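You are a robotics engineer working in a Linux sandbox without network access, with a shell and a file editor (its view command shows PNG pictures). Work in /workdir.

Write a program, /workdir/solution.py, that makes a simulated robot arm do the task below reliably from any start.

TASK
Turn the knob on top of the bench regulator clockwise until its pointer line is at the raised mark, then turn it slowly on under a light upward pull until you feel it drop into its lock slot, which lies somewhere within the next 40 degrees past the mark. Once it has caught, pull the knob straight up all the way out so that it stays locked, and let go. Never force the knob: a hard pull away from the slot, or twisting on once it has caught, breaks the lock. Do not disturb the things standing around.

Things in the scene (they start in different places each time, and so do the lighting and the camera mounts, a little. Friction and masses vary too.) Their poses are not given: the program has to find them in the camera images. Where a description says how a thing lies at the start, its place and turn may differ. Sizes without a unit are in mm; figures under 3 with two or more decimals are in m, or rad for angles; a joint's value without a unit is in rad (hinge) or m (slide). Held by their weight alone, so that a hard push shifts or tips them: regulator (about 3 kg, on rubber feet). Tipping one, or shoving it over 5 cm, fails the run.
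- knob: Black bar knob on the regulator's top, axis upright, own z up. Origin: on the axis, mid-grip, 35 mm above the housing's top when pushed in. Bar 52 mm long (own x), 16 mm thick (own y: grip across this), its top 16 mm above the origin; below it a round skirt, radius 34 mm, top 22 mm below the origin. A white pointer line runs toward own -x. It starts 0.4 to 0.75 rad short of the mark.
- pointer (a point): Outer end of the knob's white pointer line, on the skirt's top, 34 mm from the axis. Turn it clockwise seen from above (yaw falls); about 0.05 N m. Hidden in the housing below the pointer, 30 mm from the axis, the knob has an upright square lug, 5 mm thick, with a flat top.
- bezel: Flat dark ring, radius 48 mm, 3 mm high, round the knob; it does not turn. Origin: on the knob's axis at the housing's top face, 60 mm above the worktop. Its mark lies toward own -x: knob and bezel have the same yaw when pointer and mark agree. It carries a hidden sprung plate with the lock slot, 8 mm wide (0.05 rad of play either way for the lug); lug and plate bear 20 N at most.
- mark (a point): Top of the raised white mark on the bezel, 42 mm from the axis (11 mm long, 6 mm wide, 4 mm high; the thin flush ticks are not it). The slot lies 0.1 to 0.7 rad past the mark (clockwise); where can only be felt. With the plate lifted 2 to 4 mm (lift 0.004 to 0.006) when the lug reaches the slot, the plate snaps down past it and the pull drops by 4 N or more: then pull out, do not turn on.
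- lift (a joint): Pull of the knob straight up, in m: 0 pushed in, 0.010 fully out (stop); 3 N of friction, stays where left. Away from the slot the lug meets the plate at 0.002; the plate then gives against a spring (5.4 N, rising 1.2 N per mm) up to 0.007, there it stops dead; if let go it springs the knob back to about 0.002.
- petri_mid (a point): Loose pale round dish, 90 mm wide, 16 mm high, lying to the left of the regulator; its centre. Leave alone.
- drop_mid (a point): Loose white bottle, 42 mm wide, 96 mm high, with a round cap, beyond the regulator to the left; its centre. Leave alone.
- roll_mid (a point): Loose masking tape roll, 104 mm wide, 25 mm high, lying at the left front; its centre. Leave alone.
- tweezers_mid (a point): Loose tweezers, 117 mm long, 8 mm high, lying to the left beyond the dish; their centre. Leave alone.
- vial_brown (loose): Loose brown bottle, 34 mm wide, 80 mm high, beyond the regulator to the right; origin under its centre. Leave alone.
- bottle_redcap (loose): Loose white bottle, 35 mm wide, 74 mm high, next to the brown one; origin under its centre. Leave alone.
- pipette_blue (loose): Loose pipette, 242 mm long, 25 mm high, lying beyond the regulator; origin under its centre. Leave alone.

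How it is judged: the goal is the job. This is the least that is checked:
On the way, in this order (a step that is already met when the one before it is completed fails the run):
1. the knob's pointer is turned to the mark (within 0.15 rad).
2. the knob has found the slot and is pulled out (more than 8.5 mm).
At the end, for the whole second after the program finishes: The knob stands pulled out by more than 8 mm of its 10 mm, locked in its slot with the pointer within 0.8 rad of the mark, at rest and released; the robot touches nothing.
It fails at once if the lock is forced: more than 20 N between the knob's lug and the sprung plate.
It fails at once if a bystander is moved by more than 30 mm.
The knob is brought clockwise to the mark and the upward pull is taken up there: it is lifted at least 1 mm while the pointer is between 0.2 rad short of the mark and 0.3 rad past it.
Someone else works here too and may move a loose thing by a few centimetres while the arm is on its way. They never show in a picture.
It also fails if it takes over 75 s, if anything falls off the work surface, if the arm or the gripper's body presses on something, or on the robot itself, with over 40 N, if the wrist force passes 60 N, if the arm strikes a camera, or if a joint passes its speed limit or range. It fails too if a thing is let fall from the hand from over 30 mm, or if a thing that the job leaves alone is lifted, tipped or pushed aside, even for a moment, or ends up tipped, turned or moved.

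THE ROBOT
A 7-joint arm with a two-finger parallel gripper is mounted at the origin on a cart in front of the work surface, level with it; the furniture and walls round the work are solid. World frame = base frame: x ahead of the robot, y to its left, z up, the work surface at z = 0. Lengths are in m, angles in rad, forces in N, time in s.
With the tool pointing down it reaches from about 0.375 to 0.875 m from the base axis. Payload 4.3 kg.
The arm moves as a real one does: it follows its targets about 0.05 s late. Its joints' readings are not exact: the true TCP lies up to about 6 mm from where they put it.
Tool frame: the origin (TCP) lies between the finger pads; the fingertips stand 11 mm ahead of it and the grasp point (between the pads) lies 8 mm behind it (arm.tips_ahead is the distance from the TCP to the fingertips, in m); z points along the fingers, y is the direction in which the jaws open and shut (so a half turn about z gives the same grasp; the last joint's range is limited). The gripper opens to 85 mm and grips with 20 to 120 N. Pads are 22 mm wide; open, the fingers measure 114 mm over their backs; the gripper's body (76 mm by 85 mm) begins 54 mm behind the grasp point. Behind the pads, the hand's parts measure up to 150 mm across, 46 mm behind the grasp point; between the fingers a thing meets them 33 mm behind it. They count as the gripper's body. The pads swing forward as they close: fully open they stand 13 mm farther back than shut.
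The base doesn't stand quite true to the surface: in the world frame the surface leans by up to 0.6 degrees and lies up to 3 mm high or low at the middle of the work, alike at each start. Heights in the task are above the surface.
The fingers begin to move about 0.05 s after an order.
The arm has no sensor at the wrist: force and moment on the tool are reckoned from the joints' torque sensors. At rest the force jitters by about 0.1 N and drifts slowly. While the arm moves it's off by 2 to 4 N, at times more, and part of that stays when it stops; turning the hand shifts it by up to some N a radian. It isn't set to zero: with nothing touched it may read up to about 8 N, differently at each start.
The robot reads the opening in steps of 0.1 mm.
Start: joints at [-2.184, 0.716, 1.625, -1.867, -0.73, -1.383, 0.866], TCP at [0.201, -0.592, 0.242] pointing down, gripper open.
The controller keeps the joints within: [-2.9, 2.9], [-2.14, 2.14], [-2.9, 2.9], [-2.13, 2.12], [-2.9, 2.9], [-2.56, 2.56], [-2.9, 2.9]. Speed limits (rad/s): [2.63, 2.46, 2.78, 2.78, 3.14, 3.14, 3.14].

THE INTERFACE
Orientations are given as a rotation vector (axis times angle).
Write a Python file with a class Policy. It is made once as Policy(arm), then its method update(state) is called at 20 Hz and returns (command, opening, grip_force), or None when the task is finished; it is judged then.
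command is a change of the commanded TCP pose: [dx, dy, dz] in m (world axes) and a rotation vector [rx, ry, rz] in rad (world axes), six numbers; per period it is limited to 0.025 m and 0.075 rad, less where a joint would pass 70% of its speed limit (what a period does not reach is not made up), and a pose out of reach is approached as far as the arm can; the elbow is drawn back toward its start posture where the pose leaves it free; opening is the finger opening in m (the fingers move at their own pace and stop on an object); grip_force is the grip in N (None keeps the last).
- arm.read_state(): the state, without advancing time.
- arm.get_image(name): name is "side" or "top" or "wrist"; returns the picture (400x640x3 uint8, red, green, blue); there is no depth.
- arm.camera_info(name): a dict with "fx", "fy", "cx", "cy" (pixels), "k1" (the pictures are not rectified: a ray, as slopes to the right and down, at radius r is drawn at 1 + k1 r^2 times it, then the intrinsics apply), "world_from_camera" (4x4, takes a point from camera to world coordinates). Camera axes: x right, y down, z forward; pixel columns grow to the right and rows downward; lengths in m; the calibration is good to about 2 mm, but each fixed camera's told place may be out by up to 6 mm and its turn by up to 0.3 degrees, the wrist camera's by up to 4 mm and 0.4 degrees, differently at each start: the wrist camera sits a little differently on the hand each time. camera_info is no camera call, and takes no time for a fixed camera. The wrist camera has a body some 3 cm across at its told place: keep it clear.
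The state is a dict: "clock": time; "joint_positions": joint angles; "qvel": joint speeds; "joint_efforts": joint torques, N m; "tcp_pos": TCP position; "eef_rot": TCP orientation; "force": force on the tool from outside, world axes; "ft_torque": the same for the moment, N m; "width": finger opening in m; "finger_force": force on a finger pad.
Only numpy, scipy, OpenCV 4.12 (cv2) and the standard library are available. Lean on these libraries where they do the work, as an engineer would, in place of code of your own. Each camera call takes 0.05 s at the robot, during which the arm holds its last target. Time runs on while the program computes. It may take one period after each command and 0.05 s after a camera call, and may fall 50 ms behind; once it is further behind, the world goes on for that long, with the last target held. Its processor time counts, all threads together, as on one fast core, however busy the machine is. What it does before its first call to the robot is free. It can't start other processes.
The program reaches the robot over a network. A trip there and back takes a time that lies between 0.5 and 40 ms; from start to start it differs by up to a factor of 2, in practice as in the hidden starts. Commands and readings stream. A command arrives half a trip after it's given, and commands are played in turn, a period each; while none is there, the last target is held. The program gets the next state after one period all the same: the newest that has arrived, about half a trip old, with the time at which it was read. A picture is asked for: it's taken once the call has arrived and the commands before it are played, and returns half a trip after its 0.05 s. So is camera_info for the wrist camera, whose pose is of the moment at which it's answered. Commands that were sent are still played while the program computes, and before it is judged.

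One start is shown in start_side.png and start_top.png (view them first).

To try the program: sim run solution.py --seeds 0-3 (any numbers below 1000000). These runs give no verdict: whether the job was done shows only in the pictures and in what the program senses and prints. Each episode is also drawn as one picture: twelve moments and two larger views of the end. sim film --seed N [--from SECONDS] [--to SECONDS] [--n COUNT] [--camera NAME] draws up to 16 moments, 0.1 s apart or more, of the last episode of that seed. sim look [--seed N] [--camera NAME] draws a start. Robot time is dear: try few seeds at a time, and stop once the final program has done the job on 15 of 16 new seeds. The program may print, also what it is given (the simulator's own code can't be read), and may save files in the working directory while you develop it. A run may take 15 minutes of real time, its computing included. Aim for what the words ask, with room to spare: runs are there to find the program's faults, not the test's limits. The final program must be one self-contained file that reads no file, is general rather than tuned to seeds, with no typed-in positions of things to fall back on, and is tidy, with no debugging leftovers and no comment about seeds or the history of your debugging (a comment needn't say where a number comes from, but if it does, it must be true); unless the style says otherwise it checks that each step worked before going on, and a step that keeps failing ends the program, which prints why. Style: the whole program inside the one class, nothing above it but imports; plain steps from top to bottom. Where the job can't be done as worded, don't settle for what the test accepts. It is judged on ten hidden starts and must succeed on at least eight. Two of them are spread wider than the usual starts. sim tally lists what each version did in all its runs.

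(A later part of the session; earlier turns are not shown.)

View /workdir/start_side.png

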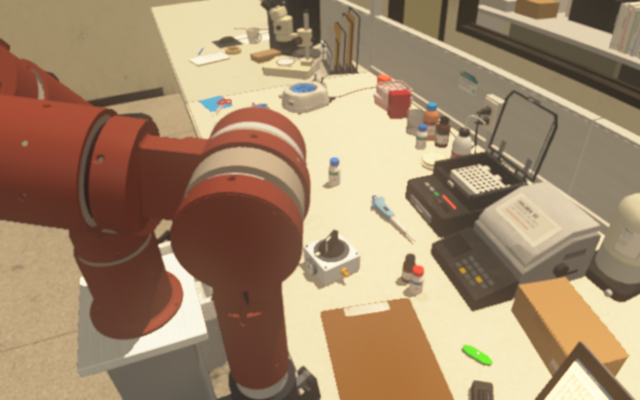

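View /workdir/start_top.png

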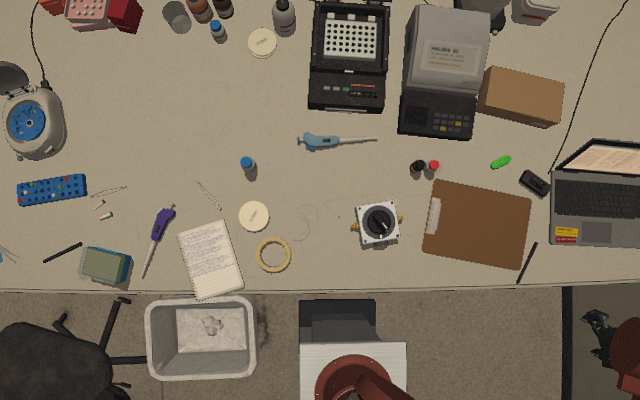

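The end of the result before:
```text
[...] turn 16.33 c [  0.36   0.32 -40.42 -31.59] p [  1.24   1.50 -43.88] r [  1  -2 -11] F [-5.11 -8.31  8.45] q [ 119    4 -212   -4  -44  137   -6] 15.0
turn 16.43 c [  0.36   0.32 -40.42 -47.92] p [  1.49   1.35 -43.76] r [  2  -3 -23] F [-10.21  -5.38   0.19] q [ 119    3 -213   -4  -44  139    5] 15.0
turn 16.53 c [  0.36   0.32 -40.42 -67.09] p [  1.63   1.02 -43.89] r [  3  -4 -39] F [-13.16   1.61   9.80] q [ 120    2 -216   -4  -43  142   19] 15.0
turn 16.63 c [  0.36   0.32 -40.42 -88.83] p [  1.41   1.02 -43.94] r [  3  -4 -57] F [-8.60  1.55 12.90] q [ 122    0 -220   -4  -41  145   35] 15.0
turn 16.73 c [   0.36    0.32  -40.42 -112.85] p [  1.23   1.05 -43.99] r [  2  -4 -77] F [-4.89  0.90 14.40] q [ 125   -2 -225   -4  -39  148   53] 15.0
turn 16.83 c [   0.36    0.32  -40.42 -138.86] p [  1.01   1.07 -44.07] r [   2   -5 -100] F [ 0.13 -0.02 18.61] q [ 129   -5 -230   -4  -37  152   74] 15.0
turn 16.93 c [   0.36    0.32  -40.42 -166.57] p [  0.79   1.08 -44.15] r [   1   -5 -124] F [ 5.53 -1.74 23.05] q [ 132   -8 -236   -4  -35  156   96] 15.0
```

```bash
cd /workdir; cat > t3.py <<'E'
import sys,pickle,numpy as np,glob
from scipy.spatial.transform import Rotation as R
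np.set_printoptions(precision=2,suppress=True,linewidth=220,floatmode='fixed')
for f in sorted(glob.glob('data/r_*')):
    log,_=pickle.load(open(f,'rb')); print(f)
    S=[l[1] for l in log]
    for i in range(110,len(S)-8,8):
        s=S[i]
        if min(x['width'] for x in S[i:i+8])<.03: continue
        x=R.from_rotvec(s['eef_rot']).apply([1,0,0])
        print('%.1f yaw %.2f z %.3f'%(s['clock'],np.arctan2(x[1],x[0]),s['tcp_pos'][2]),np.mean([x['force'] for x in S[i:i+8]],0),s['joint_positions'])
E
python3 t3.py
```

View /workdir/pics/film_10_15.png

```text
data/r_1799218447.921.pk
5.6 yaw -0.36 z 0.213 [2.40 1.05 0.60] [-0.50  0.76  1.60 -1.91 -0.78 -1.35  1.69]
6.1 yaw -0.36 z 0.213 [1.40 1.55 0.19] [-0.50  0.76  1.60 -1.91 -0.78 -1.35  1.69]
6.5 yaw -0.36 z 0.204 [ 2.53  1.80 -0.36] [-0.50  0.77  1.58 -1.91 -0.80 -1.34  1.68]
6.9 yaw -0.37 z 0.185 [ 2.48  0.97 -0.52] [-0.50  0.81  1.55 -1.90 -0.84 -1.33  1.67]
7.3 yaw -0.37 z 0.164 [ 1.33  0.87 -0.30] [-0.49  0.85  1.51 -1.89 -0.88 -1.32  1.66]
7.7 yaw -0.38 z 0.147 [2.90 0.69 0.08] [-0.49  0.88  1.48 -1.87 -0.92 -1.31  1.64]
8.1 yaw -0.38 z 0.140 [2.92 0.41 0.52] [-0.49  0.89  1.47 -1.87 -0.93 -1.31  1.63]
8.5 yaw -0.38 z 0.140 [2.38 0.46 0.65] [-0.49  0.89  1.47 -1.87 -0.93 -1.31  1.63]
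9.0 yaw -0.35 z 0.140 [ 2.19  0.88 -0.43] [-0.49  0.89  1.47 -1.87 -0.93 -1.31  1.60]
9.4 yaw -0.16 z 0.142 [ 1.98  2.66 -0.55] [-0.50  0.91  1.50 -1.87 -0.95 -1.33  1.42]
9.8 yaw 0.13 z 0.143 [ 0.72  3.47 -1.24] [-0.51  0.94  1.54 -1.87 -0.97 -1.36  1.15]
10.2 yaw 0.44 z 0.143 [ 1.10  4.75 -0.96] [-0.52  0.96  1.57 -1.87 -0.99 -1.39  0.86]
10.6 yaw 0.69 z 0.143 [ 0.65  5.48 -1.17] [-0.53  0.98  1.59 -1.87 -1.00 -1.41  0.62]
11.0 yaw 0.81 z 0.142 [ 0.61  5.84 -1.38] [-0.53  0.98  1.59 -1.88 -1.00 -1.41  0.50]
11.4 yaw 0.81 z 0.141 [ 0.63  5.18 -1.42] [-0.53  0.97  1.57 -1.88 -0.99 -1.40  0.48]
11.8 yaw 0.82 z 0.140 [ 0.29  4.05 -1.55] [-0.52  0.95  1.56 -1.88 -0.98 -1.38  0.48]
12.2 yaw 0.82 z 0.140 [-0.12  4.37 -0.96] [-0.51  0.95  1.54 -1.88 -0.97 -1.37  0.47]
12.6 yaw 0.82 z 0.140 [-0.52  4.86 -0.51] [-0.51  0.94  1.53 -1.87 -0.97 -1.36  0.47]
13.0 yaw 0.82 z 0.140 [-0.47  4.98 -0.38] [-0.51  0.93  1.52 -1.87 -0.96 -1.35  0.46]
13.4 yaw 0.82 z 0.140 [-0.16  5.47 -0.31] [-0.51  0.92  1.51 -1.87 -0.96 -1.34  0.46]
13.9 yaw 0.82 z 0.141 [-0.21  6.13 -0.85] [-0.51  0.92  1.51 -1.87 -0.95 -1.34  0.45]
14.3 yaw 0.82 z 0.141 [-0.54  6.50 -0.95] [-0.51  0.91  1.50 -1.87 -0.95 -1.33  0.44]
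14.7 yaw 0.81 z 0.141 [-0.69  6.29 -0.57] [-0.51  0.91  1.49 -1.87 -0.94 -1.33  0.44]
15.1 yaw 0.82 z 0.126 [-0.47  5.08 -0.97] [-0.50  0.92  1.47 -1.88 -0.97 -1.31  0.45]
15.5 yaw 0.82 z 0.102 [-0.87  5.13 -1.56] [-0.49  0.96  1.44 -1.90 -1.01 -1.28  0.46]
15.9 yaw 0.82 z 0.095 [-1.71  5.15 -1.35] [-0.48  0.96  1.43 -1.90 -1.02 -1.27  0.47]
16.3 yaw 0.82 z 0.095 [-1.76  5.10 -1.28] [-0.48  0.96  1.42 -1.90 -1.02 -1.27  0.47]
16.7 yaw 0.82 z 0.096 [-1.96  5.29 -0.95] [-0.48  0.96  1.42 -1.90 -1.01 -1.27  0.46]
29.5 yaw 0.24 z 0.104 [ 2.28  3.76 -1.51] [-0.47  0.93  1.40 -1.89 -0.98 -1.25  1.03]
29.9 yaw 0.24 z 0.102 [ 2.02  3.56 -1.59] [-0.47  0.93  1.40 -1.89 -0.98 -1.25  1.03]
30.3 yaw 0.24 z 0.102 [ 2.32  4.45 -1.99] [-0.47  0.93  1.40 -1.89 -0.99 -1.25  1.03]
30.7 yaw 0.24 z 0.114 [ 2.16  4.00 -1.64] [-0.48  0.92  1.42 -1.89 -0.96 -1.27  1.02]
31.1 yaw 0.24 z 0.143 [ 1.30  3.32 -1.46] [-0.49  0.88  1.46 -1.87 -0.92 -1.30  1.00]
31.5 yaw 0.24 z 0.169 [ 0.45  3.64 -1.31] [-0.51  0.84  1.49 -1.84 -0.87 -1.33  0.98]
31.9 yaw 0.24 z 0.181 [ 0.07  4.27 -1.70] [-0.51  0.83  1.50 -1.83 -0.86 -1.35  0.97]
data/r_1799218455.816.pk
5.6 yaw -0.65 z 0.213 [-3.26  1.35 -4.40] [-0.88  0.52  1.60 -2.12 -0.59 -1.12  1.66]
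6.1 yaw -0.65 z 0.213 [-2.86  2.23 -4.13] [-0.88  0.52  1.61 -2.12 -0.59 -1.12  1.66]
6.5 yaw -0.70 z 0.204 [-2.58  3.35 -4.19] [-0.87  0.53  1.56 -2.12 -0.61 -1.10  1.70]
6.9 yaw -0.81 z 0.183 [-1.47  3.51 -4.23] [-0.84  0.56  1.49 -2.12 -0.65 -1.07  1.79]
7.3 yaw -0.93 z 0.160 [ 0.38  3.00 -4.58] [-0.81  0.60  1.41 -2.12 -0.70 -1.04  1.90]
7.7 yaw -1.03 z 0.144 [ 1.08  3.90 -4.51] [-0.80  0.63  1.35 -2.10 -0.74 -1.02  1.97]
8.1 yaw -1.05 z 0.141 [ 1.07  3.66 -4.20] [-0.79  0.64  1.34 -2.10 -0.75 -1.02  1.99]
8.5 yaw -1.05 z 0.141 [ 0.58  3.43 -4.13] [-0.79  0.64  1.34 -2.10 -0.75 -1.02  1.99]
9.0 yaw -0.98 z 0.142 [-1.65  2.21 -4.04] [-0.79  0.64  1.35 -2.10 -0.75 -1.02  1.94]
9.4 yaw -0.78 z 0.143 [-3.00  1.28 -4.71] [-0.81  0.66  1.38 -2.10 -0.77 -1.04  1.75]
9.8 yaw -0.49 z 0.143 [-4.70  0.60 -3.78] [-0.83  0.67  1.41 -2.11 -0.78 -1.06  1.48]
10.2 yaw -0.18 z 0.143 [-5.94 -0.62 -4.46] [-0.84  0.69  1.44 -2.11 -0.80 -1.07  1.18]
10.6 yaw 0.09 z 0.143 [-6.83 -1.87 -3.84] [-0.85  0.69  1.45 -2.11 -0.80 -1.08  0.92]
11.0 yaw 0.26 z 0.143 [-7.57 -2.80 -5.25] [-0.85  0.70  1.46 -2.11 -0.81 -1.09  0.75]
11.4 yaw 0.29 z 0.141 [-7.90 -2.69 -5.45] [-0.86  0.70  1.46 -2.12 -0.81 -1.09  0.72]
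11.9 yaw 0.29 z 0.141 [-7.24 -2.57 -5.60] [-0.86  0.70  1.46 -2.12 -0.81 -1.09  0.72]
12.3 yaw 0.30 z 0.140 [-7.22 -2.11 -5.26] [-0.86  0.70  1.46 -2.12 -0.81 -1.09  0.72]
12.7 yaw 0.29 z 0.141 [-6.86 -2.07 -4.94] [-0.86  0.70  1.46 -2.12 -0.81 -1.09  0.72]
13.1 yaw 0.29 z 0.137 [-7.79 -2.89 -3.99] [-0.85  0.70  1.44 -2.12 -0.81 -1.08  0.71]
13.5 yaw 0.29 z 0.113 [-7.04 -2.87 -4.12] [-0.78  0.70  1.31 -2.12 -0.83 -1.00  0.70]
13.9 yaw 0.29 z 0.097 [-7.58 -2.06 -3.66] [-0.74  0.70  1.24 -2.12 -0.85 -0.96  0.70]
34.7 yaw -1.14 z 0.097 [ 0.39  2.44 -2.85] [-0.50  0.60  0.88 -2.04 -0.65 -0.81  1.91]
35.1 yaw -1.14 z 0.098 [ 0.47  2.32 -3.41] [-0.50  0.60  0.88 -2.04 -0.65 -0.81  1.91]
35.5 yaw -1.15 z 0.099 [ 0.03  2.06 -4.12] [-0.50  0.60  0.88 -2.04 -0.65 -0.81  1.91]
35.9 yaw -1.14 z 0.120 [ 1.14  2.90 -3.82] [-0.52  0.57  0.91 -2.02 -0.61 -0.84  1.88]
36.3 yaw -1.14 z 0.148 [ 0.19  3.25 -4.78] [-0.55  0.52  0.95 -2.00 -0.55 -0.89  1.84]
36.7 yaw -1.14 z 0.173 [ 0.83  3.22 -4.48] [-0.57  0.48  0.98 -1.98 -0.50 -0.94  1.81]
37.1 yaw -1.14 z 0.182 [ 1.28  2.78 -4.66] [-0.58  0.47  0.99 -1.97 -0.48 -0.96  1.79]
37.5 yaw -1.14 z 0.183 [ 1.33  2.34 -4.41] [-0.58  0.47  0.99 -1.97 -0.48 -0.96  1.79]
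37.9 yaw -1.14 z 0.183 [ 1.37  2.21 -4.30] [-0.58  0.47  0.99 -1.97 -0.48 -0.96  1.79]
38.3 yaw -1.14 z 0.182 [ 2.33  2.16 -3.98] [-0.58  0.47  0.99 -1.97 -0.48 -0.96  1.80]
38.7 yaw -1.14 z 0.181 [ 2.41  2.31 -4.15] [-0.58  0.47  0.99 -1.98 -0.48 -0.96  1.80]
39.1 yaw -1.14 z 0.181 [ 2.29  2.76 -4.12] [-0.58  0.47  0.99 -1.98 -0.48 -0.96  1.80]
data/r_1799218508.159.pk
5.6 yaw -0.61 z 0.214 [-1.85 -0.42  1.66] [-0.08  0.21  0.49 -2.12 -0.13 -0.84  1.10]
6.1 yaw -0.61 z 0.213 [-1.97  0.07  1.83] [-0.08  0.21  0.49 -2.12 -0.13 -0.84  1.10]
6.5 yaw -0.66 z 0.204 [-1.84  0.36  1.71] [-0.08  0.23  0.47 -2.12 -0.14 -0.82  1.14]
6.9 yaw -0.76 z 0.184 [-1.13 -0.59  2.18] [-0.08  0.28  0.44 -2.12 -0.17 -0.77  1.23]
7.3 yaw -0.87 z 0.162 [-1.83 -0.16  2.03] [-0.09  0.34  0.40 -2.11 -0.20 -0.73  1.32]
7.7 yaw -0.96 z 0.145 [-1.69  0.09  1.80] [-0.09  0.38  0.37 -2.10 -0.21 -0.69  1.38]
8.1 yaw -0.98 z 0.140 [-1.66  0.11  1.71] [-0.09  0.40  0.36 -2.10 -0.22 -0.68  1.40]
8.5 yaw -0.98 z 0.140 [-1.63  0.13  1.83] [-0.09  0.40  0.36 -2.10 -0.22 -0.68  1.40]
9.0 yaw -0.94 z 0.140 [-1.46 -0.51  1.78] [-0.09  0.40  0.36 -2.10 -0.22 -0.68  1.36]
9.4 yaw -0.74 z 0.142 [-2.64 -0.39  0.97] [-0.11  0.39  0.38 -2.10 -0.23 -0.68  1.17]
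9.8 yaw -0.46 z 0.142 [-3.34 -0.24  1.61] [-0.12  0.39  0.40 -2.10 -0.24 -0.68  0.90]
10.2 yaw -0.15 z 0.142 [-3.36 -0.27  1.41] [-0.13  0.39  0.41 -2.11 -0.25 -0.68  0.59]
10.6 yaw 0.12 z 0.142 [-3.63 -1.40  0.66] [-0.13  0.39  0.42 -2.11 -0.25 -0.68  0.33]
11.0 yaw 0.27 z 0.142 [-4.38 -2.00  1.59] [-0.14  0.39  0.42 -2.11 -0.25 -0.68  0.18]
11.4 yaw 0.29 z 0.141 [-3.99 -2.52  1.69] [-0.14  0.39  0.42 -2.12 -0.25 -0.68  0.16]
11.8 yaw 0.29 z 0.141 [-4.00 -2.49  1.62] [-0.14  0.39  0.42 -2.12 -0.25 -0.68  0.16]
12.2 yaw 0.29 z 0.142 [-3.97 -2.48  2.40] [-0.13  0.38  0.40 -2.12 -0.24 -0.68  0.14]
12.6 yaw 0.29 z 0.142 [-3.69 -2.82  2.43] [-0.13  0.38  0.40 -2.12 -0.24 -0.68  0.14]
13.0 yaw 0.29 z 0.138 [-3.30 -2.25  1.97] [-0.12  0.39  0.39 -2.12 -0.24 -0.67  0.14]
13.4 yaw 0.29 z 0.112 [-3.90 -1.33  1.57] [-0.06  0.45  0.32 -2.12 -0.24 -0.61  0.14]
13.8 yaw 0.29 z 0.096 [-4.32 -2.20  0.72] [-0.03  0.49  0.28 -2.12 -0.24 -0.57  0.14]
14.2 yaw 0.29 z 0.096 [-4.26 -2.04  0.68] [-0.03  0.49  0.28 -2.12 -0.24 -0.57  0.14]
14.6 yaw 0.29 z 0.096 [-4.20 -1.91  0.57] [-0.03  0.48  0.28 -2.12 -0.24 -0.57  0.14]
15.0 yaw 0.29 z 0.097 [-4.08 -1.99  0.56] [-0.03  0.48  0.28 -2.12 -0.24 -0.57  0.14]
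15.4 yaw 0.29 z 0.097 [-3.80 -1.90  0.85] [-0.03  0.48  0.28 -2.12 -0.24 -0.57  0.14]
15.8 yaw 0.29 z 0.097 [-3.75 -1.84  1.05] [-0.03  0.48  0.28 -2.12 -0.24 -0.57  0.14]
37.0 yaw -1.07 z 0.098 [-1.26 -0.37  1.96] [ 0.23  0.56 -0.07 -1.99  0.06 -0.60  1.20]
37.4 yaw -1.07 z 0.098 [-0.95 -0.43  2.04] [ 0.24  0.56 -0.07 -1.99  0.06 -0.60  1.20]
37.8 yaw -1.07 z 0.099 [-0.21 -1.32  1.56] [ 0.24  0.56 -0.07 -1.98  0.07 -0.60  1.20]
38.2 yaw -1.07 z 0.122 [-0.90 -0.45  1.14] [ 0.24  0.52 -0.07 -1.97  0.06 -0.65  1.20]
38.6 yaw -1.07 z 0.151 [-1.52 -0.07  1.19] [ 0.24  0.47 -0.06 -1.95  0.04 -0.72  1.22]
39.0 yaw -1.07 z 0.175 [-0.36 -0.06  1.63] [ 0.21  0.42 -0.03 -1.94  0.02 -0.78  1.24]
39.4 yaw -1.07 z 0.183 [-0.82  0.08  1.84] [ 0.18  0.40  0.01 -1.94 -0.01 -0.79  1.27]
```

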